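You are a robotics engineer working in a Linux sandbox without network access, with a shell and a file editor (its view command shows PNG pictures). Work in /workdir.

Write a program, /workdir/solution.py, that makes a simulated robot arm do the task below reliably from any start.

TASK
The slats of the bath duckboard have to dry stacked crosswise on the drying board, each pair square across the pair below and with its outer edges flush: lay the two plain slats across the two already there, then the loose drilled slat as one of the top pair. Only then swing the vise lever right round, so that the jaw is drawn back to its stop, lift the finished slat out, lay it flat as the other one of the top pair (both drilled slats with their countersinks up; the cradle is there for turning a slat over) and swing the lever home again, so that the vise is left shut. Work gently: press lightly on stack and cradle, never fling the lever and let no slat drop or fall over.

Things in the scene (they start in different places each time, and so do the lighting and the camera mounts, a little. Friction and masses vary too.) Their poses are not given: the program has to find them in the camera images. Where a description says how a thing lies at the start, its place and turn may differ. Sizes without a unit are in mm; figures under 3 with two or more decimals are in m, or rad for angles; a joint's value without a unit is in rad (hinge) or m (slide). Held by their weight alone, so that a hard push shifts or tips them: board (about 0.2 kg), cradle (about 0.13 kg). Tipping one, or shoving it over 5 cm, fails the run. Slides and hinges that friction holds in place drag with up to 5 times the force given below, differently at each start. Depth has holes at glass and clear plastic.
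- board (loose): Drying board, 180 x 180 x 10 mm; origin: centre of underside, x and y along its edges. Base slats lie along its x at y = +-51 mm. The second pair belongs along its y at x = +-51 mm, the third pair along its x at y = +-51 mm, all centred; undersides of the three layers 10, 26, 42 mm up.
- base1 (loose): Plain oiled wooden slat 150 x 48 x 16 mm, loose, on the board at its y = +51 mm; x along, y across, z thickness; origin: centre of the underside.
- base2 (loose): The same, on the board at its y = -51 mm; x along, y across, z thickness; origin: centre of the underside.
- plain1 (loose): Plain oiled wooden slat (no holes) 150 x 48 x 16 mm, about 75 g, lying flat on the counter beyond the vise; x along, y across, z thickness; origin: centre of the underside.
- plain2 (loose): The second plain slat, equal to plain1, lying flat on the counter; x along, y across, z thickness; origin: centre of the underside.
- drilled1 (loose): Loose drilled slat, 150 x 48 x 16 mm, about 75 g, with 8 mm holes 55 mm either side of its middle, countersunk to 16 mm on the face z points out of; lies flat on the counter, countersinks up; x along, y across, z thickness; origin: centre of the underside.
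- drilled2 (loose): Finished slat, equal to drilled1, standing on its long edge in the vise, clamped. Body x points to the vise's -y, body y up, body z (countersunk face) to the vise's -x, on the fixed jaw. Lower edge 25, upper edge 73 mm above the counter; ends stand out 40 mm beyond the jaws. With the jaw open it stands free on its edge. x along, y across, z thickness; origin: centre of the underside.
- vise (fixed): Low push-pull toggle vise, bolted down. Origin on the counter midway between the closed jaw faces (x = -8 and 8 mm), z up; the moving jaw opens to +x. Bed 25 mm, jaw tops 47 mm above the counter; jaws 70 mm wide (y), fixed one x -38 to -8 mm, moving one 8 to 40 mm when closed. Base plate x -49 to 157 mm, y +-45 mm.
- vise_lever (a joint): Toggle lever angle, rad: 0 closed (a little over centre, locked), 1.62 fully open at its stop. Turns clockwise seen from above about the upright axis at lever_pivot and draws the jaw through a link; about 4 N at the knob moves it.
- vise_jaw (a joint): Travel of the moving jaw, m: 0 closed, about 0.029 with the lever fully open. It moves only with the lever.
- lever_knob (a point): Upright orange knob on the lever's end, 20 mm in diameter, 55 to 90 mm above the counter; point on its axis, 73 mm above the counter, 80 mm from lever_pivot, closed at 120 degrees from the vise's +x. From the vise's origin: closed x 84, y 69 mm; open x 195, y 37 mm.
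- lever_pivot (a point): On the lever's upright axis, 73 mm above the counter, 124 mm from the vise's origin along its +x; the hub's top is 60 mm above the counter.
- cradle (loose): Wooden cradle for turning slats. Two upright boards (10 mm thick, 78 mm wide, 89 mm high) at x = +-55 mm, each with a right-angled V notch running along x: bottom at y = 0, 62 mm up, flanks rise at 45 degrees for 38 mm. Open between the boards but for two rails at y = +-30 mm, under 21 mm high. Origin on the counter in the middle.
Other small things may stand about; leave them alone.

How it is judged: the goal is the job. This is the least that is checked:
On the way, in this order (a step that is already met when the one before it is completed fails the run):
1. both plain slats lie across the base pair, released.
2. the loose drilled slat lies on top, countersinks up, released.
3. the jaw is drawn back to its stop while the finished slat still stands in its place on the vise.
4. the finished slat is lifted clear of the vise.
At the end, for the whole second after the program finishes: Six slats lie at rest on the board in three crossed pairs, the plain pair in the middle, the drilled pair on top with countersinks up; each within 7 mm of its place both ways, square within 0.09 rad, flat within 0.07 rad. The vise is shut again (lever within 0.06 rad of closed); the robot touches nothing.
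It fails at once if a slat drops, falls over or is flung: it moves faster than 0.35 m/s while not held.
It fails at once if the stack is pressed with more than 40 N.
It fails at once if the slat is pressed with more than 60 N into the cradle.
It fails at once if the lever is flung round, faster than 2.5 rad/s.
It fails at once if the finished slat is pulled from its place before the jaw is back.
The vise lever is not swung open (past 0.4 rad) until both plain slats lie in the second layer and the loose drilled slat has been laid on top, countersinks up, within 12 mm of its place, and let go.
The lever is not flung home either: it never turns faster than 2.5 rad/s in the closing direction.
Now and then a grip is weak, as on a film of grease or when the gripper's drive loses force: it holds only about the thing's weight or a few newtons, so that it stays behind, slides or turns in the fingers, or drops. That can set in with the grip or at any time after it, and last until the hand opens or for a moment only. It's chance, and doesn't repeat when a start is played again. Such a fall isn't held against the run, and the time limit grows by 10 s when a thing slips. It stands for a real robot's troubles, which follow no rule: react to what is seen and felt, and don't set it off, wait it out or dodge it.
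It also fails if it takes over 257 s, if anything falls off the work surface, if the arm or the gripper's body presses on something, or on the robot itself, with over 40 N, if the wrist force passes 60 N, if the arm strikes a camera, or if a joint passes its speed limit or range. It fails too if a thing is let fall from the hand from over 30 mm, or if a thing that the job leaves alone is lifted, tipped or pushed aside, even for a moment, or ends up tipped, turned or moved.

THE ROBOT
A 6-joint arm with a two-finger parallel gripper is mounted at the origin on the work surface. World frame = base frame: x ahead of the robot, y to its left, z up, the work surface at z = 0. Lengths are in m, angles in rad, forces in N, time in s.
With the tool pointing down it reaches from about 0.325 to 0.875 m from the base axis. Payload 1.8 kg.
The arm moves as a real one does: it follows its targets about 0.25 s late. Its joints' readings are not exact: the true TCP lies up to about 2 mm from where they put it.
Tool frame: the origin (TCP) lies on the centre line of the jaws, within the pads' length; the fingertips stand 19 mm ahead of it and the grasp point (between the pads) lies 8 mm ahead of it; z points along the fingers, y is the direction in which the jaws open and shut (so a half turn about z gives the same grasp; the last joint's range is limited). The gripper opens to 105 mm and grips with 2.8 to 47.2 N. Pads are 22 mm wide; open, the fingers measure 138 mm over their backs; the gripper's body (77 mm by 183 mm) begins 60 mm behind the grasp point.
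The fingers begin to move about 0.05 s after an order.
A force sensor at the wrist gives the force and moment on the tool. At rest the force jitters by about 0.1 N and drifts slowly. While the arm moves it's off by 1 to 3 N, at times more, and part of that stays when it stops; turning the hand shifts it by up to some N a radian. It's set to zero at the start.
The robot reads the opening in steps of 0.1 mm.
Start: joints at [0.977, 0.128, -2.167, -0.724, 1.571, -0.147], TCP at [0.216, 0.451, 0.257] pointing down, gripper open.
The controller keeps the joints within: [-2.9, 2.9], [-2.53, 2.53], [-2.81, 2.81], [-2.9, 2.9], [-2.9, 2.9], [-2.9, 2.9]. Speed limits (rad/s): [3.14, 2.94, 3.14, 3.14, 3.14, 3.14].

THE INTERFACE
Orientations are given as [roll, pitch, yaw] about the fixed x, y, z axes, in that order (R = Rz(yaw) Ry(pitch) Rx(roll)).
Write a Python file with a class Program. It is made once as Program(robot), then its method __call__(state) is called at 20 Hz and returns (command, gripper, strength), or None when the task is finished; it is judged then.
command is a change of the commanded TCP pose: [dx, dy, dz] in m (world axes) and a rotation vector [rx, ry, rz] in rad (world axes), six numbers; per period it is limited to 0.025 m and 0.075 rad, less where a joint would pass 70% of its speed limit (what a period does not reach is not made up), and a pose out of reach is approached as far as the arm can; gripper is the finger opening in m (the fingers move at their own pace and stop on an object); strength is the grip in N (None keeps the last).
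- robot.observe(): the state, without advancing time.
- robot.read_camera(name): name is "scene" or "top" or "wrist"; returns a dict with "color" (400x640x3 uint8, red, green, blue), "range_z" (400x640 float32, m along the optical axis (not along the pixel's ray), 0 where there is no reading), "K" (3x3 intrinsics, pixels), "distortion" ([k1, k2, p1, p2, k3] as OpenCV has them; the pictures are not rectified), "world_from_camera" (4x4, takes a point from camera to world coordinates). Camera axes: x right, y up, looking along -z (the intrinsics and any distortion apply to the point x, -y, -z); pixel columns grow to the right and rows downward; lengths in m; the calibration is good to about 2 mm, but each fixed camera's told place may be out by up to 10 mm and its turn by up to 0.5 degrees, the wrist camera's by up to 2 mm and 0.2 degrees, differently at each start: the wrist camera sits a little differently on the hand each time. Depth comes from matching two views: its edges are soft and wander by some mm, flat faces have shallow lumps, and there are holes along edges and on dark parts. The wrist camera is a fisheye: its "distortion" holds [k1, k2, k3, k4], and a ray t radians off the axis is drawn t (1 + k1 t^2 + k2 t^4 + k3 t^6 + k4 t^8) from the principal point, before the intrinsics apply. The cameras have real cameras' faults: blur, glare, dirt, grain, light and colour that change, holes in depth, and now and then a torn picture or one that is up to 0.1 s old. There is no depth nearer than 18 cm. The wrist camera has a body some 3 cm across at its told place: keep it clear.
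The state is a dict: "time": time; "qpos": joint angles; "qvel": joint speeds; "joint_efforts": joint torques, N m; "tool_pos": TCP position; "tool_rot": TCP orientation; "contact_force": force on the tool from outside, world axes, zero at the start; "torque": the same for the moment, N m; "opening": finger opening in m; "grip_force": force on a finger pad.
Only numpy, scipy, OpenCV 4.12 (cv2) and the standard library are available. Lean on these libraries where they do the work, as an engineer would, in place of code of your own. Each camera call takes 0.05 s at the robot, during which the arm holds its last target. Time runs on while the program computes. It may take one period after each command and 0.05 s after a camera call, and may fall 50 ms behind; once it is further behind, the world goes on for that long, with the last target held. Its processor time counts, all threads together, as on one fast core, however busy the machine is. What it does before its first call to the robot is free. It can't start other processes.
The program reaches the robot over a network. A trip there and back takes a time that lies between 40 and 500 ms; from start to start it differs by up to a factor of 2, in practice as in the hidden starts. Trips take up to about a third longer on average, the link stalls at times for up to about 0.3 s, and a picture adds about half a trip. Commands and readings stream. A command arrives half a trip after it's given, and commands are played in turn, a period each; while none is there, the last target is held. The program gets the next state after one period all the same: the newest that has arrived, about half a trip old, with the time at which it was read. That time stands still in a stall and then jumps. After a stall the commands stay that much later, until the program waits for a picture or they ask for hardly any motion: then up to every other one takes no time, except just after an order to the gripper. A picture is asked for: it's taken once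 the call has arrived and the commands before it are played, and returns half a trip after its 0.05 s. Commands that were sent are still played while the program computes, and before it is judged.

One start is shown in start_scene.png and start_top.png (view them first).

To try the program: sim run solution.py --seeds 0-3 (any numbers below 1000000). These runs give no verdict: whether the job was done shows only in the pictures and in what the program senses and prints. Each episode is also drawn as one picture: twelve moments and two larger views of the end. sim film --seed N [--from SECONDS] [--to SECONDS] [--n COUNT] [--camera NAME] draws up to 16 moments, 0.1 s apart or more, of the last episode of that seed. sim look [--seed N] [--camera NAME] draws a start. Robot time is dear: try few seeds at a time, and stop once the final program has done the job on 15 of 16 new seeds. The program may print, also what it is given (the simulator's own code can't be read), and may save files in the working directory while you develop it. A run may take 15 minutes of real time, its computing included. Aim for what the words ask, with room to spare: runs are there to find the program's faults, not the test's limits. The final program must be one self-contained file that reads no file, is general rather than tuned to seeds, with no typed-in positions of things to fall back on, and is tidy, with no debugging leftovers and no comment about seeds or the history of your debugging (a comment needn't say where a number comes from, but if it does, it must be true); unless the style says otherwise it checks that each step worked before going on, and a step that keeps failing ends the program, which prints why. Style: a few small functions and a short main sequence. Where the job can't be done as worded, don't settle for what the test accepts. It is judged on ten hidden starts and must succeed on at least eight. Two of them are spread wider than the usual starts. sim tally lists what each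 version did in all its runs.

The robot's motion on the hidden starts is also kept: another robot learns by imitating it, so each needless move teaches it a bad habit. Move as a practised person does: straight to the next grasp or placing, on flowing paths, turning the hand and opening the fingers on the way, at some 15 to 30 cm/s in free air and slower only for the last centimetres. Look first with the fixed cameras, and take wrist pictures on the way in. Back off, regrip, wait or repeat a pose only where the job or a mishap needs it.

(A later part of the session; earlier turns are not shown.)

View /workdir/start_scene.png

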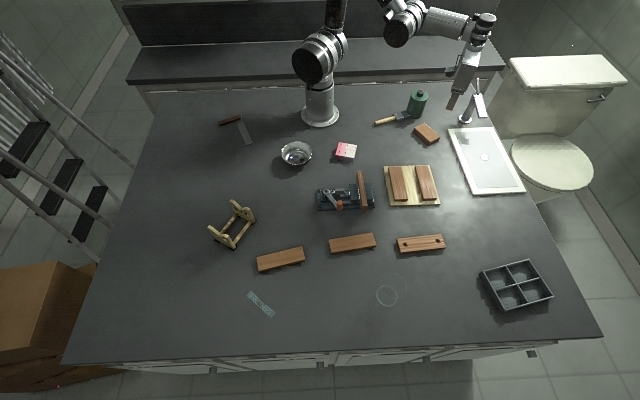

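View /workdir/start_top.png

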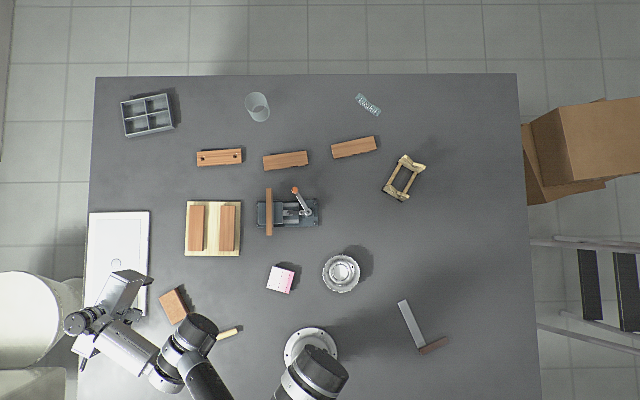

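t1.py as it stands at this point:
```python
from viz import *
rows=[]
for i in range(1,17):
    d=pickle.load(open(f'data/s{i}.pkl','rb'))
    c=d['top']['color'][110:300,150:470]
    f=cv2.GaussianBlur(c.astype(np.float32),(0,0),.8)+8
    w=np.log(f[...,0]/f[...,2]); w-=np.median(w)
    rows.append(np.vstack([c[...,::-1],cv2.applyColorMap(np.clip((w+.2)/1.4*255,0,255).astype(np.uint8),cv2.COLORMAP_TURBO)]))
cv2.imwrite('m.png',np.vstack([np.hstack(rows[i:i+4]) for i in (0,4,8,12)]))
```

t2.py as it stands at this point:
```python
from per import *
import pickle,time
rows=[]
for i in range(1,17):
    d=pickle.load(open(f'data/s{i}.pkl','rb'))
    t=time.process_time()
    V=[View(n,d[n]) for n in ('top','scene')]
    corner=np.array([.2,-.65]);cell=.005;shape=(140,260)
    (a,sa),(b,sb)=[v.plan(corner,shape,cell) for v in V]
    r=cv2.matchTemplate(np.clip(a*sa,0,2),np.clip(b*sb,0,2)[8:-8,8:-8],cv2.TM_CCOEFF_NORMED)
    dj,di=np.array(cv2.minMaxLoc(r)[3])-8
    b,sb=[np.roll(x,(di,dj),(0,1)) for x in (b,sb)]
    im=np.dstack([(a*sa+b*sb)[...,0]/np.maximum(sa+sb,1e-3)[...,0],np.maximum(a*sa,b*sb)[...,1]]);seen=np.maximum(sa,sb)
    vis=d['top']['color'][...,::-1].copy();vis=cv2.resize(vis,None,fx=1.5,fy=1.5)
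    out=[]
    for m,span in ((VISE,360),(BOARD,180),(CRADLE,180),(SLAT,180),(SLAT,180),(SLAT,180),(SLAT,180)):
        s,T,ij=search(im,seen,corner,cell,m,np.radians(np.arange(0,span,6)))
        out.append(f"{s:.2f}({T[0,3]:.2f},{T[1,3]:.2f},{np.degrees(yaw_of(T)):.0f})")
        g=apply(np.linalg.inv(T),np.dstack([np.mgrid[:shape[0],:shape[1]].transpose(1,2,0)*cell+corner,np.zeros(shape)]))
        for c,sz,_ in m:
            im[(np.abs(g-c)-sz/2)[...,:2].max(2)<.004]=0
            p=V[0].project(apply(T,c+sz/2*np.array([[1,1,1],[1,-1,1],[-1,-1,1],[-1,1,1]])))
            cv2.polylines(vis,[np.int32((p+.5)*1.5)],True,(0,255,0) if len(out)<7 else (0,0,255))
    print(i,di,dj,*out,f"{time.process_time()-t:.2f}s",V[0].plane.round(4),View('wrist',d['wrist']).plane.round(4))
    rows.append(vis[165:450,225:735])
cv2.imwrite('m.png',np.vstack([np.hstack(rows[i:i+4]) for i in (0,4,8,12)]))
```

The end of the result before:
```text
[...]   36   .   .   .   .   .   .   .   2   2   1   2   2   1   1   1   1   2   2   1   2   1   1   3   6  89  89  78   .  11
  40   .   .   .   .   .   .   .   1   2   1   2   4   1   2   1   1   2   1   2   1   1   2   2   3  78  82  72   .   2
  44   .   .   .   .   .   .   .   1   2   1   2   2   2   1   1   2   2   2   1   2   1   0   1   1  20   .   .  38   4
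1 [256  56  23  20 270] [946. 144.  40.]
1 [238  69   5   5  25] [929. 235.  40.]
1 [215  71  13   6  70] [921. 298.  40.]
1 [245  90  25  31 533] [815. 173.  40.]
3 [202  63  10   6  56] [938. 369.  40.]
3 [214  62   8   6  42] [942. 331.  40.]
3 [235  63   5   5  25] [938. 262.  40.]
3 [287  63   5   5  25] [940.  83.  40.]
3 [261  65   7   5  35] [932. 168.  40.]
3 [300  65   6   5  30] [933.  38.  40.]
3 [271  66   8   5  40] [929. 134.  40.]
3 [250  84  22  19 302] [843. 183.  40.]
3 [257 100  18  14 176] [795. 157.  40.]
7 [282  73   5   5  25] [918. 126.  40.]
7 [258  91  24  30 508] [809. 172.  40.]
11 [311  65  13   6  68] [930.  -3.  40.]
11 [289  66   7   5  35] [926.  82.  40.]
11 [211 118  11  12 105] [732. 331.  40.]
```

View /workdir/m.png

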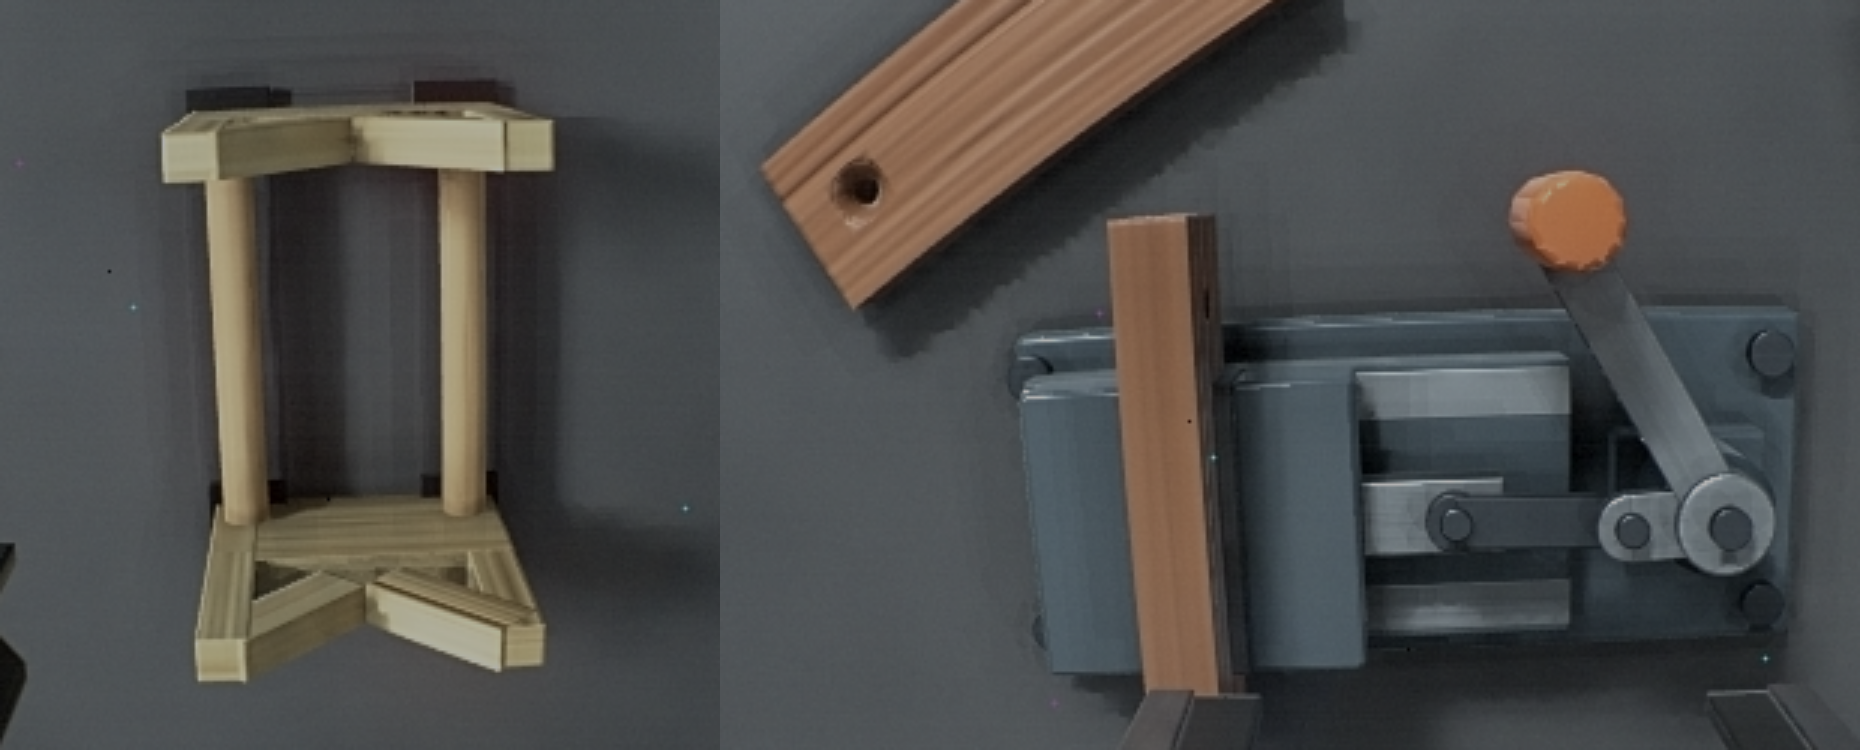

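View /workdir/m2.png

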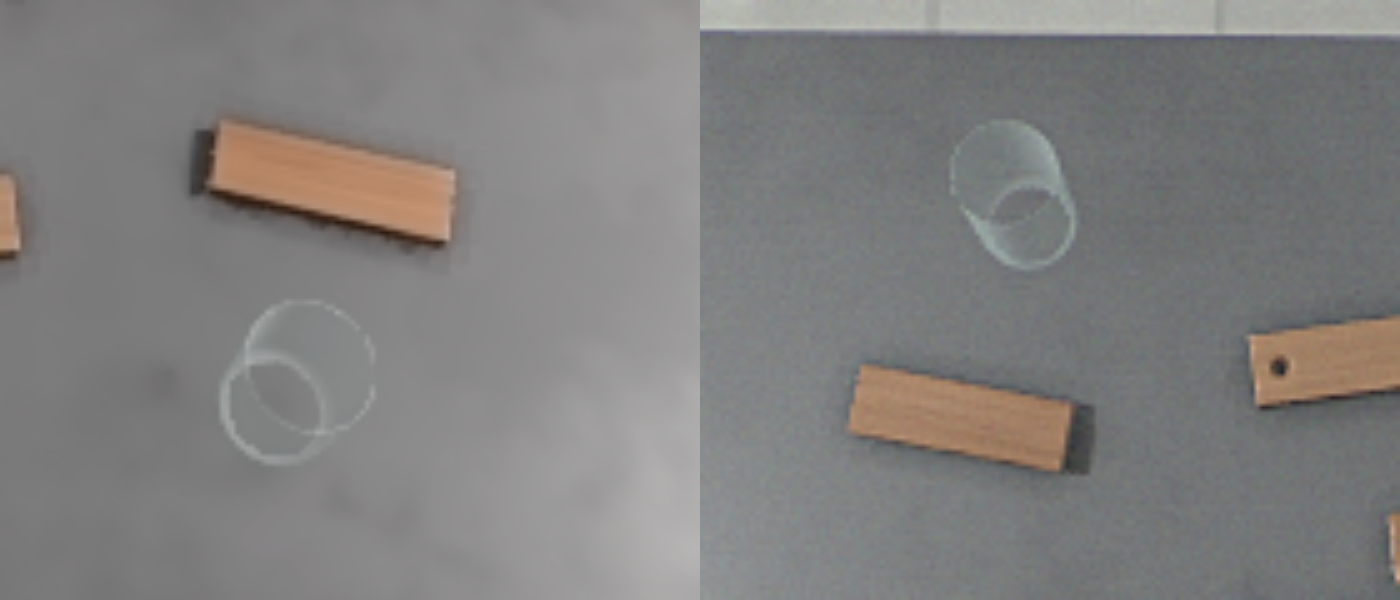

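```bash
cd /workdir; cat > solution.py <<'E'
"""Stack the duckboard slats crosswise, taking the last one from the vise by way of the cradle.

The fixed cameras find everything roughly; a wrist picture on the way in fixes each pose.
Motions are generators that yield one command per period. Poses are 4x4 matrices.
"""
from collections import namedtuple
from dataclasses import dataclass
from itertools import product

import cv2
import numpy as np
from numpy.linalg import inv, norm
from scipy.spatial.transform import Rotation

cv2.setNumThreads(1)

PERIOD = 0.05
FAST, NEAR, SLOW, CREEP = 0.26, 0.18, 0.06, 0.006    # m/s
TURN_RATE, LEVER_RATE = 1.2, 0.9                     # rad/s
SLAT_GRIP, KNOB_GRIP = 12.0, 25.0                    # N
LENGTH, WIDTH, THICK = 0.150, 0.048, 0.016
FINGERTIP, FINGER_GAP = 0.019, 0.009
LOOK_DISTANCE, CARRY_HEIGHT = 0.125, 0.145
PIVOT_X, LEVER_ARM, LEVER_HOME, LEVER_OPEN = 0.124, 0.080, np.radians(120), 1.62
KNOB_TOP, NOTCH_HEIGHT = 0.090, 0.062


class Mishap(Exception):
    """A step went wrong and may be tried again."""


class Failure(Exception):
    """The job cannot go on."""


# ---------------------------------------------------------------- geometry

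def pose(x=0.0, y=0.0, z=0.0, roll=0.0, pitch=0.0, yaw=0.0):
    T = np.eye(4)
    T[:3, :3] = Rotation.from_euler("xyz", [roll, pitch, yaw]).as_matrix()
    T[:3, 3] = x, y, z
    return T


def apply(T, points):
    return np.asarray(points) @ T[:3, :3].T + T[:3, 3]


def wrap(angle):
    return (angle + np.pi) % (2 * np.pi) - np.pi


def six(T):
    """Position and angles of a hand pose, in the ranges that the wrist passes without a jump."""
    roll, pitch, yaw = Rotation.from_matrix(T[:3, :3]).as_euler("xyz")
    bearing = np.arctan2(T[1, 3], T[0, 3])
    return np.r_[T[:3, 3], roll % (2 * np.pi), pitch, bearing + wrap(yaw - bearing)]


Box = namedtuple("Box", "centre half wood")


def box(x, y, top, dx, dy, dz, wood=0.0):
    """A block of a model, in mm; wood says how warm its colour is."""
    return Box(np.array([x, y, top - dz / 2]) / 1000, np.array([dx, dy, dz]) / 2000, wood)


def distance(model, points):
    """How far points lie outside a model (negative inside)."""
    return np.min([(np.abs(points - b.centre) - b.half).max(-1) for b in model], axis=0)


def outline(model):
    """Points along the top edges of a model's blocks, and their outward normals."""
    points, normals = [], []
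    for b, axis, sign in product(model, (0, 1), (-1, 1)):
        normal, along = sign * np.eye(3)[axis], np.eye(3)[1 - axis]
        count = round(b.half[1 - axis] / 0.002)
        steps = np.linspace(-1, 1, count + 2)[1:-1, None]
        points.append(b.centre + b.half * (normal + [0, 0, 1] + steps * along))
        normals.append(np.tile(normal, (count, 1)))
    return np.vstack(points), np.vstack(normals)


def strip(width):
    """The upper part of a slat that shows a side of this width."""
    return [box(0, 0, 16, 150, width * 1000, 16, wood=1)]


def layer_block(level, side):
    """A slat in its place on the board; level 0 is the base pair."""
    if level == 1:
        return box(51 * side, 0, 42, 48, 150, 16, wood=1)
    return box(0, 51 * side, 26 + 16 * level, 150, 48, 16, wood=1)


def hand_model(opening):
    fingers = [box(0, side * (opening * 500 + 8.25), 19, 26, 16.5, 71) for side in (-1, 1)]
    return fingers + [box(0, 0, -52, 77, 183, 150), box(75, 0, -116, 40, 40, 40)]


BOARD = [box(0, 0, 10, 180, 180, 10, wood=0.7), layer_block(0, -1), layer_block(0, 1)]
VISE = [box(54, 0, 10, 206, 90, 10), box(64, 0, 25, 48, 70, 25), box(1, 0, 47, 78, 70, 47),
        box(80, 0, 44, 80, 16, 44), box(124, 0, 57, 24, 24, 57)]
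SHUT_VISE = VISE + [box(0, 0, 73, 16, 150, 48, wood=1), box(84, 69, 90, 20, 20, 35, wood=1),
                    box(113, 20, 53, 16, 18, 8), box(102, 38, 53, 16, 18, 8), box(92, 54, 53, 16, 14, 8)]
CRADLE = [box(0, y, 20, 100, 11, 11, wood=0.7) for y in (-30, 30)] + [
    box(x, y, top, 10, dy, top, wood=0.7) for x in (-55, 55)
    for y, top, dy in ((-33, 89, 12), (-18, 80, 18), (0, 66, 18), (18, 80, 18), (33, 89, 12))]


@dataclass(eq=False)
class Slat:
    pose: np.ndarray            # at its centre; z points out of the face that belongs on top
    drilled: bool
    tumbled: bool = False       # it has slipped, so the wrong face may be up

    def side(self):
        """The side to grasp from: its frame (z outwards), its width and its roll from the top face."""
        for roll in (0, np.pi / 2, -np.pi / 2, np.pi):
            width, depth = (WIDTH, THICK) if roll in (0, np.pi) else (THICK, WIDTH)
            frame = self.pose @ pose(roll=roll) @ pose(z=depth / 2)
            if frame[2, 2] > 0.55:
                return frame, width, roll
        raise Failure("a slat stands too steeply to be grasped")


SLAT = [box(0, 0, 8, 150, 48, 16, wood=1)]


# ---------------------------------------------------------------- perception

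class View:
    """One picture: world points per pixel (NaN without depth), brightness and warmth of colour."""
    rays = {}

    def __init__(self, name, shot):
        self.close = name == "wrist"
        self.lens = cv2.fisheye if self.close else cv2
        self.K, self.D = np.array(shot["K"], float), np.array(shot["distortion"], float)
        self.T = shot["world_from_camera"] @ np.diag([1.0, -1, -1, 1])
        depth = shot["range_z"].copy()
        if name not in self.rays:
            pixels = np.dstack(np.meshgrid(*map(np.arange, depth.shape[::-1]))).astype(float)
            flat = self.lens.undistortPoints(pixels.reshape(-1, 1, 2), self.K, self.D)
            self.rays[name] = np.float32(np.dstack([flat.reshape(pixels.shape), np.ones(depth.shape)]))
        self.blind = cv2.morphologyEx(np.uint8(depth == 0), cv2.MORPH_OPEN, np.ones((7, 7)))
        depth[(depth == 0) | (cv2.dilate(self.blind, np.ones((7, 7))) > 0)] = np.nan
        self.cloud = cv2.transform(self.rays[name] * depth[..., None], self.T[:3])
        self.level()
        rgb = cv2.GaussianBlur(np.float32(shot["color"]), (0, 0), 0.7) + 8
        self.grey, warmth = cv2.log(rgb[..., 1]), cv2.log(rgb[..., 0] / rgb[..., 2])
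        counter = np.abs(self.cloud[::6, ::6, 2]) < 0.005
        self.wood = np.clip((warmth - np.median(warmth[::6, ::6][counter])) / 0.5, 0, 1)

    def level(self):
        """Put the counter at z = 0."""
        points = self.cloud[::6, ::6].reshape(-1, 3)
        points = points[(np.abs(points[:, 2]) < 0.04) & (points[:, 0] > 0.1)]
        if len(points) < 200:
            raise Mishap("the picture does not show the counter")
        A = np.c_[points[:, :2], np.ones(len(points))]
        plane = np.array([0, 0, np.percentile(points[:, 2], 20)])
        for band in (0.006, 0.005, 0.004, 0.003):
            near = np.abs(points[:, 2] - A @ plane) < band
            plane = np.linalg.lstsq(A[near], points[near, 2], rcond=None)[0]
        correction = np.eye(4)[:3]
        correction[2, [0, 1, 3]] = -plane
        self.cloud = cv2.transform(self.cloud, correction)
        self.T[:3, 3] = correction @ self.T[:, 3]

    def sample(self, image, points):
        """The image's values where world points appear; NaN outside the picture."""
        local = apply(inv(self.T), points).reshape(-1, 1, 3)
        pixels = self.lens.projectPoints(local, np.zeros(3), np.zeros(3), self.K, self.D)[0]
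        u, v = np.round(pixels[:, 0]).astype(int).T
        inside = (u >= 0) & (u < image.shape[1]) & (v >= 0) & (v < image.shape[0])
        values = np.full((len(u), *image.shape[2:]), np.nan)
        values[inside] = image[v[inside], u[inside]]
        return values.reshape(*points.shape[:-1], *image.shape[2:])


class Plan:
    """A map of height (in slat thicknesses) and wood colour, seen down the z axis of a frame."""

    def __init__(self, view, frame, reach, cell):
        self.frame, self.cell = frame, cell
        self.middle = np.round(np.array(reach) / cell).astype(int)
        shape, step = 2 * self.middle + 1, 2 if view.close else 1
        points = apply(inv(frame), view.cloud[::step, ::step].reshape(-1, 3))
        keep = (np.abs(points) < [*(self.middle * cell), 0.12]).all(1)
        points, wood = points[keep], view.wood[::step, ::step].ravel()[keep]
        index = (np.round(points[:, :2] / cell).astype(int) + self.middle) @ [shape[1], 1]
        weights = np.maximum(points[:, 2], 0) / THICK, wood, None
        sums = np.stack([np.bincount(index, w, shape.prod()).reshape(shape) for w in weights])
        height, wood, count = (cv2.GaussianBlur(np.float32(s), (0, 0), 0.6) for s in sums)
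        self.image = np.dstack([height, wood]) / np.maximum(count, 1e-3)[..., None]
        self.seen = np.minimum(count / 0.2, 1)
        self.grid = grid(self.middle, cell)

    def merge(self, other):
        """Add another camera's map, shifted onto this one, and split their difference in place."""
        own, new = np.clip(self.image, 0, 2), np.clip(other.image, 0, 2)
        match = cv2.matchTemplate(own, new[6:-6, 6:-6], cv2.TM_CCOEFF_NORMED)
        shift = np.array(cv2.minMaxLoc(match)[3][::-1]) - 6
        image, seen = (np.roll(a, shift, (0, 1)) for a in (other.image, other.seen))
        height = self.image[..., 0] * self.seen + image[..., 0] * seen
        self.image[..., 0] = height / np.maximum(self.seen + seen, 1e-3)
        self.image[..., 1] = np.maximum(self.image[..., 1], image[..., 1])
        self.seen = np.maximum(self.seen, seen)
        self.frame = self.frame @ pose(*(-shift * self.cell / 2))

    def search(self, model, yaws, within=np.inf):
        """The pose at which a model explains the map best, and the share that it explains."""
        fields = [*np.moveaxis(self.image, 2, 0), (self.image ** 2).sum(2), 1]
        allowed, found = np.uint8(norm(self.grid, axis=2) <= within), []
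        for yaw in yaws:
            shape, mask = template(model, yaw, self.cell)
            kernels = shape[..., 0], shape[..., 1], mask, (shape ** 2).sum(2)
            height, wood, present, expected = (
                cv2.filter2D(field * self.seen, -1, kernel, borderType=cv2.BORDER_CONSTANT)
                for field, kernel in zip(fields, kernels))
            score = (2 * (height + wood) - present) / (0.8 * expected + 0.2 * kernels[3].sum())
            _, best, _, (j, i) = cv2.minMaxLoc(score, allowed)
            found.append((self.frame @ pose(*self.grid[i, j], yaw=yaw), best))
        return max(found, key=lambda item: item[1])

    def take(self, name, model, turn):
        """Find a thing anywhere on the map and wipe it off."""
        T, score = self.search(model, np.radians(np.arange(0, turn, 10)))
        if score < (0.3 if model is CRADLE else 0.55):
            raise Mishap(f"the {name} is not to be seen")
        local = apply(inv(T) @ self.frame, self.grid)
        for b in model:
            self.image[(np.abs(local - b.centre) - b.half)[..., :2].max(2) < 0.004] = 0
        return T


def grid(middle, cell):
    i, j = np.mgrid[-middle[0]:middle[0] + 1, -middle[1]:middle[1] + 1]
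    return np.dstack([i, j, 0 * i]) * cell


def radius(model):
    return max(norm((np.abs(b.centre) + b.half)[:2]) for b in model) + 0.012


def template(model, yaw, cell):
    """A model's own map, and the mask of the area that it and a narrow margin cover."""
    x, y, _ = np.moveaxis(grid([int(radius(model) / cell)] * 2, cell) @ pose(yaw=yaw)[:3, :3], 2, 0)
    image, mask = np.zeros((*x.shape, 2)), np.zeros(x.shape)
    for b in sorted(model, key=lambda b: b.centre[2] + b.half[2]):
        out = np.maximum(np.abs(x - b.centre[0]) - b.half[0], np.abs(y - b.centre[1]) - b.half[1])
        share = np.clip(0.5 - out / (1.5 * cell), 0, 1)[..., None]
        image += share * ([(b.centre[2] + b.half[2]) / THICK, b.wood] - image)
        mask[out < 0.012] = 1
    return np.float32(image), np.float32(mask)


def snap(view, model, T):
    """Slide a model in its plane onto the steps in depth; also gives the share of edges found."""
    points, normals = outline(model)
    probes = points[:, None] + np.linspace(-0.007, 0.007, 15)[:, None] * normals[:, None]
    A = np.c_[normals[:, :2], np.cross(points, normals)[:, 2]]
    for _ in range(4):
        drop = points[:, 2:] - apply(inv(T), view.sample(view.cloud, apply(T, probes)))[..., 2]
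        level = np.minimum(np.fmax.reduce(drop[:, -3:], axis=1) / 2, 0.008)
        on, off = np.abs(drop) < level[:, None], drop >= level[:, None]
        found = (level > 0.003) & (np.abs(drop[:, :3]) < 0.005).any(1) & ((on | off).sum(1) > 11)
        sight = apply(inv(T), view.T[:3, 3]) - points
        side_face = level * np.maximum((sight * normals).sum(1), 0) / sight[:, 2]
        offset = np.where(found, (on.sum(1) - off.sum(1)) * 0.0005 - side_face, 0)
        weighted = A.T * found / (1 + (offset / 0.003) ** 2)
        x, y, yaw = np.linalg.solve(weighted @ A + np.diag([0.5, 0.5, 0.002]), weighted @ offset)
        T = T @ pose(x, y, yaw=yaw)
    return T, np.mean(found & (np.abs(offset) < 0.003))


def locate(view, name, model, guess, least):
    """The pose of a thing near a guess; least is the share of its edges that must be seen."""
    plan = Plan(view, guess, [radius(model) + 0.035] * 2, 0.004)
    rough, _ = plan.search(model, np.radians(np.arange(-12, 13, 4)), within=0.035)
    T, share = snap(view, model, rough)
    if share < least:
        raise Mishap(f"the {name} is not where it was expected")
    return T


def locate_slat(view, slat):
    frame, width, _ = slat.side()
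    guess = frame @ pose(z=-THICK)
    slat.pose = locate(view, "slat", strip(width), guess, 0.55) @ inv(guess) @ slat.pose


def hole_contrast(view, face):
    """How much darker than the wood around them both hole places on a slat's face are."""
    spots = cv2.morphologyEx(view.grey, cv2.MORPH_BLACKHAT, np.ones((29, 29) if view.close else (7, 7)))
    patches = [apply(face, grid([4, 4], 0.003) + [x, 0, 0]) for x in (-0.055, 0.055)]
    return min(np.nan_to_num(view.sample(spots, patch)).max() for patch in patches)


def survey(views):
    """Rough poses of vise, board, cradle and the loose slats (the drilled one last)."""
    plan, other = (Plan(view, pose(x=0.55), (0.35, 0.65), 0.008) for view in views)
    plan.merge(other)
    things = [plan.take("vise", SHUT_VISE, 360), plan.take("board", BOARD, 180)]
    slats = [plan.take("loose slat", strip(WIDTH), 180) for _ in range(3)]
    things.append(plan.take("cradle", CRADLE, 180))

    def holes(T):
        own = (Plan(view, T, (0.12, 0.12), 0.004).search(strip(WIDTH), [0], 0.03)[0] for view in views)
        return sum(hole_contrast(view, S @ pose(z=THICK)) for view, S in zip(views, own))

    slats.sort(key=holes)
    return *things, [Slat(T @ pose(z=THICK / 2), drilled=T is slats[-1]) for T in slats]


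def glassware(views):
    """Points that are without depth for both fixed cameras, as the upper part of a glass is."""
    points = grid([58, 108], 0.006) + [0.55, 0, 0.075]
    clear = [view.sample(cv2.dilate(view.blind, np.ones((5, 5))), points) == 1 for view in views]
    return np.vstack([points[np.all(clear, axis=0)] + [0, 0, dz] for dz in (-0.03, 0, 0.025)])


def lever_pose(vise, angle):
    """A frame on the knob's top, with x along the lever."""
    return vise @ pose(x=PIVOT_X, yaw=LEVER_HOME - angle) @ pose(x=LEVER_ARM, z=KNOB_TOP)


def lever_angle(vise, point):
    x, y, _ = apply(inv(vise), point)
    return LEVER_HOME - np.arctan2(y, x - PIVOT_X)


def find_knob(view, vise):
    points = view.cloud[np.abs(view.cloud[..., 2] - KNOB_TOP) < 0.005]
    reach = norm(apply(inv(vise), points)[:, :2] - [PIVOT_X, 0], axis=1)
    points = points[np.abs(reach - LEVER_ARM) < 0.016]
    if len(points) < 80:
        raise Mishap("the lever's knob is not to be seen")
    return points[norm(points - np.median(points, axis=0), axis=1) < 0.015].mean(0)


def slat_from_points(points):
    """The pose of a slat whose largest visible side these points hold, or None."""
    a, b, c = np.random.default_rng(0).choice(points, (3, 80))
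    normals = np.cross(b - a, c - a)
    normals /= norm(normals, axis=1, keepdims=True) + 1e-12
    flat = np.abs(points @ normals.T - (a * normals).sum(1)) < 0.003
    points = points[flat[:, np.argmax(flat.sum(0) * (np.abs(normals[:, 2]) > 0.5))]]
    centre = points.mean(0)
    x, _, z = np.linalg.svd(points - centre, full_matrices=False)[2]
    z = z * np.sign(z[2])
    T = pose(*centre)
    T[:3, :3] = np.c_[x, np.cross(z, x), z]
    low, high = np.percentile(apply(inv(T), points), [1, 99], axis=0)
    length, width, _ = high - low
    if not (0.1 < length < 0.175 and width < 0.06):
        return None
    T = T @ pose(*(low + high)[:2] / 2)
    return T @ (pose(z=-THICK / 2) if width > 0.028 else pose(z=-WIDTH / 2, roll=np.pi / 2))


def find_stray(view, known, near):
    """The slat nearest to a point, among the wood that none of the known things accounts for."""
    mask = (view.wood > 0.5) & (view.cloud[..., 2] > 0.007) & (view.cloud[..., 2] < 0.14)
    points, margin = view.cloud[mask], 0.005 if view.close else 0.015
    mask[mask] = np.all([distance(model, apply(inv(T), points)) > margin for model, T in known], axis=0)
    size = 5 if view.close else 2
    closed = cv2.morphologyEx(np.uint8(mask), cv2.MORPH_CLOSE, np.ones((3, 3)))
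    _, labels, stats, _ = cv2.connectedComponentsWithStats(
        cv2.morphologyEx(closed, cv2.MORPH_OPEN, np.ones((size, size))))
    large = 1 + np.flatnonzero(stats[1:, cv2.CC_STAT_AREA] > 25 * size ** 2)
    found = [slat_from_points(view.cloud[mask & (labels == label)][::size]) for label in large]
    return min((T for T in found if T is not None), key=lambda T: norm(T[:3, 3] - near), default=None)


def plan_grasp(frame, width, turn, obstacles):
    """The hand's pose in a side's frame: in the middle and upright, unless something is in the way."""
    hand, local = hand_model(width + 2 * FINGER_GAP), apply(inv(frame), obstacles)
    own = (np.abs(local[:, :2]) < [LENGTH / 2 + 0.012, width / 2 + 0.006]).all(1) & (local[:, 2] < 0.008)
    local = np.vstack([local[~own & (norm(local, axis=1) < 0.2)], np.ones((3, 3))])
    bite, options = 0.012 if width == WIDTH else 0.018, []
    for shift, lean, less in product((0, -0.015, 0.015, -0.03, 0.03, -0.045, 0.045),
                                     (0, -0.2, 0.2, -0.4, 0.4), (0, 0.003)):
        tip = pose(shift, 0, less - bite + 0.011 * abs(np.sin(lean)), pitch=lean)
        grasp = tip @ turn @ pose(z=FINGERTIP, roll=np.pi)
        room = np.partition(distance(hand, apply(inv(grasp), local)), 2)[2]
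        options.append((min(room, 0.009) - 0.04 * abs(shift) - 0.006 * abs(lean) - 0.4 * less, room, grasp))
        if options[0][1] > 0.005:
            break
    _, room, grasp = max(options, key=lambda option: option[0])
    if room < 0:
        raise Mishap("there is no room for the hand at the slat")
    return grasp


# ---------------------------------------------------------------- motion

class Arm:
    """Keeps the commanded pose and opening, and turns paths into commands."""

    def __init__(self, robot, state):
        self.robot, self.state = robot, state
        self.target = np.r_[six(self.pose), state["opening"]]
        self.strength, self.held = SLAT_GRIP, None

    @property
    def pose(self):
        return pose(*self.state["tool_pos"], *self.state["tool_rot"])

    @property
    def force(self):
        return np.array(self.state["contact_force"])

    def view(self, name="wrist"):
        return View(name, self.robot.read_camera(name))

    def half_turn(self, hand_pose):
        """No turn or a half turn, whichever makes hand_pose(turn) the easier one to reach."""
        def effort(turn):
            x, y, *_, yaw = six(hand_pose(turn))
            twist = abs(yaw - np.arctan2(y, x))
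            return abs(yaw - self.target[5]) + 0.5 * twist + 10 * (twist > 2.5)
        return min((pose(), pose(yaw=np.pi)), key=effort)

    def send(self, target):
        turn = Rotation.from_euler("xyz", target[3:6]) * Rotation.from_euler("xyz", self.target[3:6]).inv()
        command = np.r_[target[:3] - self.target[:3], turn.as_rotvec()]
        self.target = np.array(target)
        yield command, float(target[6]), self.strength
        if self.held and self.state["opening"] < self.held - 0.006:
            self.held = None
            raise Mishap("it slipped from the fingers")

    def move(self, *legs, opening=None, until=None):
        """Flow through (pose, speed) legs with rounded corners; true if until() ended the move."""
        path = [self.target]
        for T, speed in legs:
            goal = np.r_[six(T), self.target[6] if opening is None else opening]
            step = goal - path[-1]
            seconds = max(norm(step[:3]) / speed, norm(step[3:6]) / TURN_RATE, PERIOD)
            path.extend(np.linspace(path[-1], goal, round(seconds / PERIOD) + 1)[1:])
        path = np.pad(path, ((6, 7), (0, 0)), mode="edge")
        reach = norm(path[:, :2], axis=1, keepdims=True)
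        path[:, :2] *= np.clip(reach, 0.335, 0.865) / reach
        window = np.hanning(10)[1:-1]
        for i in range(len(path) - 7):
            yield from self.send(window @ path[i:i + 8] / window.sum())
            if until and until():
                return True
        return False

    def creep(self, path, until):
        """Follow a path, a pose per period, until something is felt; true if it was."""
        for T in path:
            stamp = self.state["time"]
            yield from self.send(np.r_[six(T), self.target[6]])
            while self.state["time"] == stamp:
                yield from self.send(self.target)
            if until():
                return True
        return False

    def ease(self):
        """Bring the target back to where the hand is, which takes the load off a contact."""
        goal = np.r_[six(self.pose), self.target[6]]
        step = goal - self.target
        count = 1 + int(max(norm(step[:3]) / 0.02, norm(step[3:6]) / 0.06))
        for target in np.linspace(self.target, goal, count + 1)[1:]:
            yield from self.send(target)

    def wait(self, done, seconds):
        for _ in range(round(seconds / PERIOD)):
            if done():
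                return True
            yield from self.send(self.target)
        return done()

    def close(self, width, strength):
        """Shut the fingers softly on a thing of known width, once the hand has arrived."""
        yield from self.wait(lambda: norm(self.state["tool_pos"] - self.target[:3]) < 0.006, 1.0)
        self.strength = strength
        while self.target[6] > max(width - 0.012, 0.004):
            yield from self.send(self.target - [0, 0, 0, 0, 0, 0, 0.004])
        yield from self.wait(lambda: self.state["grip_force"] > strength / 2, 0.6)
        if abs(self.state["opening"] - width) > 0.004:
            raise Mishap("the fingers did not close on it")
        self.held = width

    def open(self, width):
        self.held = None
        self.target[6] = width + 2 * FINGER_GAP
        yield from self.wait(lambda: self.state["opening"] > width + 0.003, 1.0)

    def look(self, T, read, opening=None):
        """Come down the hand's axis to a pose and read a wrist picture, taken on the way."""
        yield from self.move((T @ pose(z=-0.03), FAST), (T, 0.08), opening=opening)
        return (yield from self.read(read))

    def read(self, read):
        """Read a wrist picture; a spoilt one is taken again."""
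        for _ in range(2):
            try:
                return read(self.view())
            except Mishap:
                yield from self.wait(lambda: False, 0.15)
        return read(self.view())

    def set_down(self, T):
        """Lower the held slat until it is borne, at about the hand pose T, and let go."""
        weight = self.force[2]

        def borne():
            arrived = self.state["tool_pos"][2] < T[2, 3] + 0.004
            return self.force[2] - weight > (2.5 if arrived else 9.0)

        above = [(pose(z=z) @ T, speed) for z, speed in ((0.035, NEAR), (0.008, SLOW), (0.0015, 0.03))]
        last = (pose(z=z) @ T for z in np.arange(0.0015, -0.010, -CREEP * PERIOD))
        if not ((yield from self.move(*above, until=borne)) or (yield from self.creep(last, borne))):
            raise Mishap("the slat found nothing to rest on")
        yield from self.ease()
        yield from self.open(self.held)


# ---------------------------------------------------------------- the job

class Program:
    def __init__(self, robot):
        self.robot, self.arm, self.steps = robot, None, self.run()

    def __call__(self, state):
        self.arm = self.arm or Arm(self.robot, state)
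        self.arm.state = state
        try:
            return next(self.steps, None)
        except Failure as reason:
            print(f"Stopped: {reason}.")
            return None

    def run(self):
        self.find_things()
        *plain, drilled, finished = self.slats
        plain.sort(key=lambda slat: norm(slat.pose[:3, 3] - self.board[:3, 3]))
        yield from self.stack(plain[0], layer_block(1, -1))
        yield from self.stack(plain[1], layer_block(1, 1))
        yield from self.stack(drilled, layer_block(2, -1))
        yield from self.swing_lever(LEVER_OPEN)
        finished.pose = self.in_vise()
        yield from self.stack(finished, layer_block(2, 1))
        yield from self.swing_lever(0.0)
        print("Done: the slats are stacked and the vise is shut.")

    def find_things(self):
        for _ in range(4):
            try:
                views = [self.arm.view(name) for name in ("top", "scene")]
                self.vise, self.board, self.cradle, self.slats = survey(views)
            except Mishap as mishap:
                reason = mishap
                continue
            self.slats.append(Slat(self.in_vise(), drilled=True))
            self.glass, self.lever, self.vise_fixed, self.pile = glassware(views), 0.0, False, list(BOARD)
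            return
        raise Failure(reason)

    def in_vise(self):
        return self.vise @ pose(z=0.049, roll=np.pi / 2, yaw=-np.pi / 2)

    def known(self, but):
        """Models and poses of everything that has been found, but for one slat."""
        knob = [box(0, 0, 0, 20, 20, 35)], lever_pose(self.vise, self.lever)
        slats = [(SLAT, slat.pose) for slat in self.slats if slat is not but]
        return [(BOARD, self.board), (VISE, self.vise), (CRADLE, self.cradle), knob, *slats]

    def stack(self, slat, place):
        """Bring a slat to its place, through the cradle if it has to be turned."""
        for _ in range(9):
            try:
                grasp, roll = yield from self.pick(slat)
                if roll:
                    yield from self.lay_in_cradle(slat, grasp, roll)
                elif (yield from self.lay_on_stack(slat, grasp, place)):
                    self.pile.append(place)
                    return
            except Mishap as mishap:
                print(f"Trying again: {mishap}.")
                yield from self.recover(slat)
        raise Failure("a slat could not be brought to its place")

    def pick(self, slat):
        """Grasp and lift a slat; gives the hand's pose in the grasped side's frame, and that side's roll."""
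        arm, (frame, width, roll) = self.arm, slat.side()
        above = pose(z=LOOK_DISTANCE, roll=np.pi)
        turn = arm.half_turn(lambda turn: frame @ turn @ above)

        def read(view):
            locate_slat(view, slat)
            return view

        view = yield from arm.look(frame @ turn @ above, read, opening=width + 2 * FINGER_GAP)
        frame, seen = slat.side()[0], view.cloud[::4, ::4].reshape(-1, 3)
        models = [apply(T, outline(model)[0]) for model, T in self.known(but=slat)]
        grasp = plan_grasp(frame, width, turn, np.vstack([seen[seen[:, 2] > 0.006], self.glass, *models]))
        T = frame @ grasp
        yield from arm.move((frame @ pose(z=0.03) @ grasp, NEAR), (frame @ pose(z=0.01) @ grasp, 0.1), (T, SLOW))
        yield from arm.close(width, SLAT_GRIP)
        grasp[[0, 2], 3] = (inv(frame) @ arm.pose)[[0, 2], 3]
        self.lift = [(pose(z=0.015) @ T, 0.08), (pose(z=max(CARRY_HEIGHT - slat.pose[2, 3], 0.06)) @ T, NEAR)]
        yield from arm.move(*self.lift)
        return grasp, roll

    def lay_on_stack(self, slat, grasp, place):
        """Lay the held slat in its place; true if it is then seen to lie there."""
        arm = self.arm
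        face = pose(*place.centre + [0, 0, THICK / 2], yaw=np.pi / 2 * (place.half[1] > place.half[0]))
        face = face @ arm.half_turn(lambda turn: self.board @ face @ turn @ grasp)

        def find_board(view):
            return locate(view, "board", self.pile, self.board, 0.12)

        def find_both(view):
            self.board = find_board(view)
            slat.pose = self.board @ face @ pose(z=-THICK / 2)
            locate_slat(view, slat)

        self.board = yield from arm.look(pose(z=0.09) @ self.board @ face @ grasp, find_board)
        yield from arm.set_down(self.board @ face @ grasp)
        yield from arm.move((pose(z=0.02) @ arm.pose, 0.1), (pose(z=0.125) @ arm.pose, FAST))
        yield from arm.read(find_both)
        error = inv(self.board @ face) @ slat.side()[0]
        return np.abs(error[:2, 3]).max() < 0.0045 and abs(error[1, 0]) < 0.05

    def lay_in_cradle(self, slat, grasp, roll):
        """Lay the held slat in the notch, tilted so that its top face comes nearer to facing up."""
        arm = self.arm
        width, depth = (WIDTH, THICK) if roll == np.pi else (THICK, WIDTH)
        tilt = np.sign(roll) * np.pi / 4
        turn = arm.half_turn(lambda turn: self.cradle @ turn @ grasp)
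        above = self.cradle @ turn @ pose(z=0.2) @ grasp @ pose(x=-0.045, y=3 * (width - THICK))
        self.cradle = yield from arm.look(above, lambda view: locate(view, "cradle", CRADLE, self.cradle, 0.1))
        side = turn @ pose(z=NOTCH_HEIGHT, roll=tilt) @ pose(y=np.sign(roll) * width / 2, z=depth)
        yield from arm.set_down(self.cradle @ side @ grasp)
        slat.pose = self.cradle @ side @ pose(z=-depth / 2, roll=-roll)
        yield from arm.move((arm.pose @ pose(z=-0.02), 0.1), (arm.pose @ pose(z=-0.07), NEAR))

    def recover(self, slat):
        """Clear the hand and find out where the slat is now."""
        arm = self.arm
        x, y, z, *_, yaw = six(arm.pose)
        yield from arm.open(arm.state["opening"])
        yield from arm.move((pose(z=0.05) @ pose(*arm.target[:6]), NEAR), (pose(x, y, 0.22, np.pi, 0, yaw), FAST))
        yield from arm.wait(lambda: False, 0.3)
        for name in ("wrist", "scene", "top") * 2:
            found = find_stray(arm.view(name), self.known(but=slat), np.array([x, y, 0]))
            if found is not None:
                slat.pose, slat.tumbled = found, True
                return
        raise Failure("a slat is lost")

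    def swing_lever(self, goal):
        """Take the knob round to one of its stops and see that it is there."""
        arm, above = self.arm, pose(z=0.1, roll=np.pi)
        turn = arm.half_turn(lambda turn: lever_pose(self.vise, LEVER_OPEN / 2) @ turn @ above)
        grasp = turn @ pose(z=-0.009, roll=np.pi)

        def read(view):
            if not self.vise_fixed:
                self.vise, self.vise_fixed = locate(view, "vise", SHUT_VISE, self.vise, 0.15), True
            self.lever = lever_angle(self.vise, find_knob(view, self.vise))

        yield from arm.look(lever_pose(self.vise, self.lever) @ turn @ above, read, opening=0.04)
        for _ in range(4):
            try:
                T = lever_pose(self.vise, self.lever) @ grasp
                yield from arm.move((pose(z=0.035) @ T, NEAR), (T, 0.09))
                yield from arm.close(0.02, KNOB_GRIP)
                yield from self.sweep(grasp, goal)
            except Mishap as mishap:
                print(f"Trying again: {mishap}.")
            yield from arm.ease()
            yield from arm.open(0.022)
            yield from arm.move((pose(z=0.02) @ arm.pose, 0.1), (pose(z=0.12) @ arm.pose, FAST))
            yield from arm.read(read)
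            if abs(self.lever - goal) < 0.045:
                return
        raise Failure("the lever does not reach its stop")

    def sweep(self, grasp, goal):
        """Carry the held knob along its arc, and on slowly until the stop is felt."""
        arm, sense = self.arm, np.sign(goal - self.lever)
        unloaded = arm.force

        def hand(angle):
            return lever_pose(self.vise, angle) @ grasp

        def push():
            return sense * (arm.force - unloaded) @ lever_pose(self.vise, goal)[:3, 1]

        last = goal - sense * 0.03
        angles = np.linspace(self.lever, last, 2 + int(abs(last - self.lever) / (LEVER_RATE * PERIOD)))
        if (yield from arm.move(*((hand(a), FAST) for a in angles[1:]), until=lambda: norm(arm.force) > 40)):
            raise Mishap("the lever is stuck")
        drag = push()
        path = map(hand, last + sense * np.arange(0, 0.11, CREEP * PERIOD / LEVER_ARM))
        yield from arm.creep(path, lambda: push() > max(drag, 0) + 6)
E
cat > hooks.py <<'E'

# ---- development hooks
import pickle as _pk, time as _tm, sys as _sys, traceback as _tb
_LOG=[];_PICS=[];_NOW=[0.]
_P=Program
def _say(*a): print(f"[{_NOW[0]:.1f}]",*a)
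_snap=snap
def snap(view,model,T):
    R,s=_snap(view,model,T)
    view._rec.setdefault("fits",[]).append((model and [tuple(b) for b in model],R,s))
    return R,s
_loc=locate
def locate(view,name,model,guess,least):
    try: T=_loc(view,name,model,guess,least)
    except Mishap:
        _say("LOCATE FAILED",name,round(view._rec["fits"][-1][2],2)); raise
    d=inv(guess)@T
    if VERBOSE: _say(f"{name} share {view._rec['fits'][-1][2]:.2f} d=({d[0,3]*1e3:.1f},{d[1,3]*1e3:.1f},{d[1,0]:.3f})")
    return T
def _view(self,name="wrist"):
    shot=self.robot.read_camera(name); rec=dict(name=name,shot=shot,t=_NOW[0]);_PICS.append(rec)
    v=View(name,shot);v._rec=rec;return v
Arm.view=_view
_pg=plan_grasp
def plan_grasp(frame,width,turn,obs):
    g=_pg(frame,width,turn,obs)
    if abs(g[0,3])>1e-4 or abs(g[2,3]-(.007 if width==WIDTH else .001))>1e-4: _say("grasp",g[:3,3].round(4),"lean",g[0,2].round(2))
    return g
_la=lever_angle
def lever_angle(v,p):
    a=_la(v,p);_say(f"lever {a:.3f} r={norm(apply(inv(v),p)[:2]-[PIVOT_X,0])*1e3:.1f}");return a
class Program(_P):
    def __call__(self,state):
        _NOW[0]=state["time"]
        try: out=super().__call__(state)
        except Exception: _tb.print_exc(file=_sys.stdout); out=None
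        if out is not None: out=inject(self,state,out)
        _LOG.append((state,self.arm.target.copy(),self.arm.held))
        if out is None:
            s=_LOG[0][0]; tag=f"{_PICS[0]['shot']['world_from_camera'][0,3]*1e4:.0f}_{abs(_PICS[0]['shot']['world_from_camera'][1,3])*1e4:.0f}"
            _pk.dump((_LOG,_PICS),open(f"/workdir/data/run_{tag}.pkl","wb")); print("log",tag)
        return out
VERBOSE=True
def inject(p,state,out): return out
E
cat > t5.py <<'E'
import os;os.environ['OPENBLAS_NUM_THREADS']='1'
from solution import *
import solution as S,pickle,time
np.set_printoptions(precision=3,suppress=True,linewidth=200)
hc=S.hole_contrast;rec=[]
def h(v,f):
    r=hc(v,f);rec.append(round(float(r),2));return r
S.hole_contrast=h
se=Plan.search;sc=[]
def s(self,m,y,within=np.inf):
    r=se(self,m,y,within)
    if within>1: sc.append(round(r[1],2))
    return r
Plan.search=s
for i in range(1,17):
    d=pickle.load(open(f'data/s{i}.pkl','rb'));t=time.process_time();rec.clear();sc.clear();View.rays.clear()
    V=[View(n,d[n]) for n in ('top','scene')]
    vise,board,cradle,slats=survey(V);g=glassware(V)
    print(i,f"{time.process_time()-t:.2f}s",sc,rec,len(g)//3,g.mean(0) if len(g) else '',np.ptp(g,axis=0) if len(g) else '')
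    obs=np.vstack([apply(vise,outline(SHUT_VISE)[0]),apply(cradle,outline(CRADLE)[0]),g])
    for sl in slats:
        try: G=plan_grasp(sl.side()[0],WIDTH,pose(),obs)
        except Mishap as e: print('   ',e,sl.pose[:3,3]);continue
        if abs(G[0,3])+abs(G[2,3]-.007)>1e-4: print('    ',sl.pose[:3,3],apply(inv(vise),sl.pose[:3,3]),G[:3,3],G[0,2].round(2))
E
python3 t5.py
```

```text
1 1.15s [0.88, 0.96, 0.92, 0.89, 0.89, 0.69] [0.83, 0.5, 0.05, 0.03, 0.05, 0.05] 138 [0.806 0.175 0.073] [0.084 0.072 0.055]
     [0.594 0.06  0.008] [-0.051  0.105  0.008] [-0.049  0.     0.009] 0.2
2 1.22s [0.89, 0.95, 0.9, 0.88, 0.87, 0.61] [0.9, 0.74, 0.05, 0.07, 0.04, 0.1] 153 [0.811 0.163 0.073] [0.09  0.072 0.055]
     [ 0.542 -0.244  0.008] [0.322 0.154 0.008] [0.049 0.    0.009] -0.2
3 0.96s [0.88, 0.96, 0.92, 0.92, 0.9, 0.62] [0.04, 0.02, 0.77, 1.2, 0.04, 0.03] 156 [0.811 0.164 0.073] [0.096 0.078 0.055]
4 1.25s [0.89, 0.97, 0.93, 0.92, 0.9, 0.69] [0.05, 0.02, 0.83, 1.02, 0.03, 0.01] 161 [0.804 0.167 0.073] [0.096 0.078 0.055]
5 1.24s [0.87, 0.97, 0.92, 0.91, 0.89, 0.63] [0.11, 0.07, 1.08, 0.93, 0.1, 0.05] 143 [0.807 0.167 0.073] [0.096 0.078 0.055]
6 1.25s [0.9, 0.96, 0.9, 0.87, 0.78, 0.62] [1.0, 1.1, 0.11, 0.06, 0.12, 0.06] 155 [0.81  0.168 0.073] [0.09  0.078 0.055]
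     [ 0.678 -0.072  0.008] [0.056 0.12  0.008] [0.041 0.    0.009] 0.2
7 1.05s [0.89, 0.96, 0.94, 0.93, 0.93, 0.6] [0.85, 1.08, 0.04, 0.03, 0.03, 0.08] 147 [0.807 0.167 0.073] [0.09  0.078 0.055]
     [ 0.714 -0.028  0.008] [0.079 0.173 0.008] [0.03  0.    0.007] 0.0
8 1.25s [0.9, 0.96, 0.9, 0.9, 0.88, 0.62] [0.81, 0.48, 0.11, 0.05, 0.11, 0.03] 144 [0.804 0.169 0.073] [0.09  0.084 0.055]
     [ 0.634 -0.328  0.008] [0.368 0.072 0.008] [-0.049  0.     0.009] 0.2
     [ 0.714 -0.064  0.008] [0.104 0.152 0.008] [-0.03   0.     0.007] 0.0
9 1.29s [0.87, 0.97, 0.9, 0.88, 0.86, 0.52] [0.02, 0.01, 0.89, 0.9, 0.02, 0.02] 0  
10 1.24s [0.89, 0.96, 0.9, 0.88, 0.87, 0.64] [0.0, 0.07, 0.01, 0.04, 0.57, 0.77] 149 [0.796 0.165 0.073] [0.09  0.078 0.055]
     [0.562 0.06  0.008] [0.08  0.128 0.008] [-0.045  0.     0.007] 0.0
11 1.03s [0.87, 0.96, 0.93, 0.9, 0.9, 0.64] [1.08, 0.59, 0.08, 0.02, 0.06, 0.05] 0  
12 1.10s [0.92, 0.96, 0.93, 0.92, 0.91, 0.68] [0.08, 0.02, 0.86, 1.01, 0.09, 0.01] 146 [0.808 0.166 0.073] [0.096 0.084 0.055]
     [ 0.678 -0.132  0.008] [0.12  0.168 0.008] [-0.045  0.     0.007] 0.0
13 1.23s [0.89, 0.97, 0.93, 0.91, 0.9, 0.69] [1.03, 0.99, 0.06, 0.1, 0.08, 0.09] 0  
14 1.21s [0.89, 0.97, 0.92, 0.92, 0.9, 0.62] [0.05, 0.06, 0.87, 0.75, 0.08, 0.09] 148 [0.804 0.169 0.073] [0.096 0.078 0.055]
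     [0.67  0.208 0.008] [-0.073  0.232  0.008] [0.045 0.    0.007] 0.0
15 1.18s [0.89, 0.96, 0.93, 0.9, 0.81, 0.67] [0.94, 0.46, 0.1, 0.04, 0.06, 0.04] 0  
     [ 0.694 -0.08   0.008] [0.048 0.112 0.008] [0.03 0.   0.01] 0.0
16 1.23s [0.89, 0.96, 0.92, 0.92, 0.91, 0.71] [0.04, 0.04, 0.63, 0.99, 0.04, 0.02] 150 [0.805 0.175 0.073] [0.084 0.072 0.055]
```

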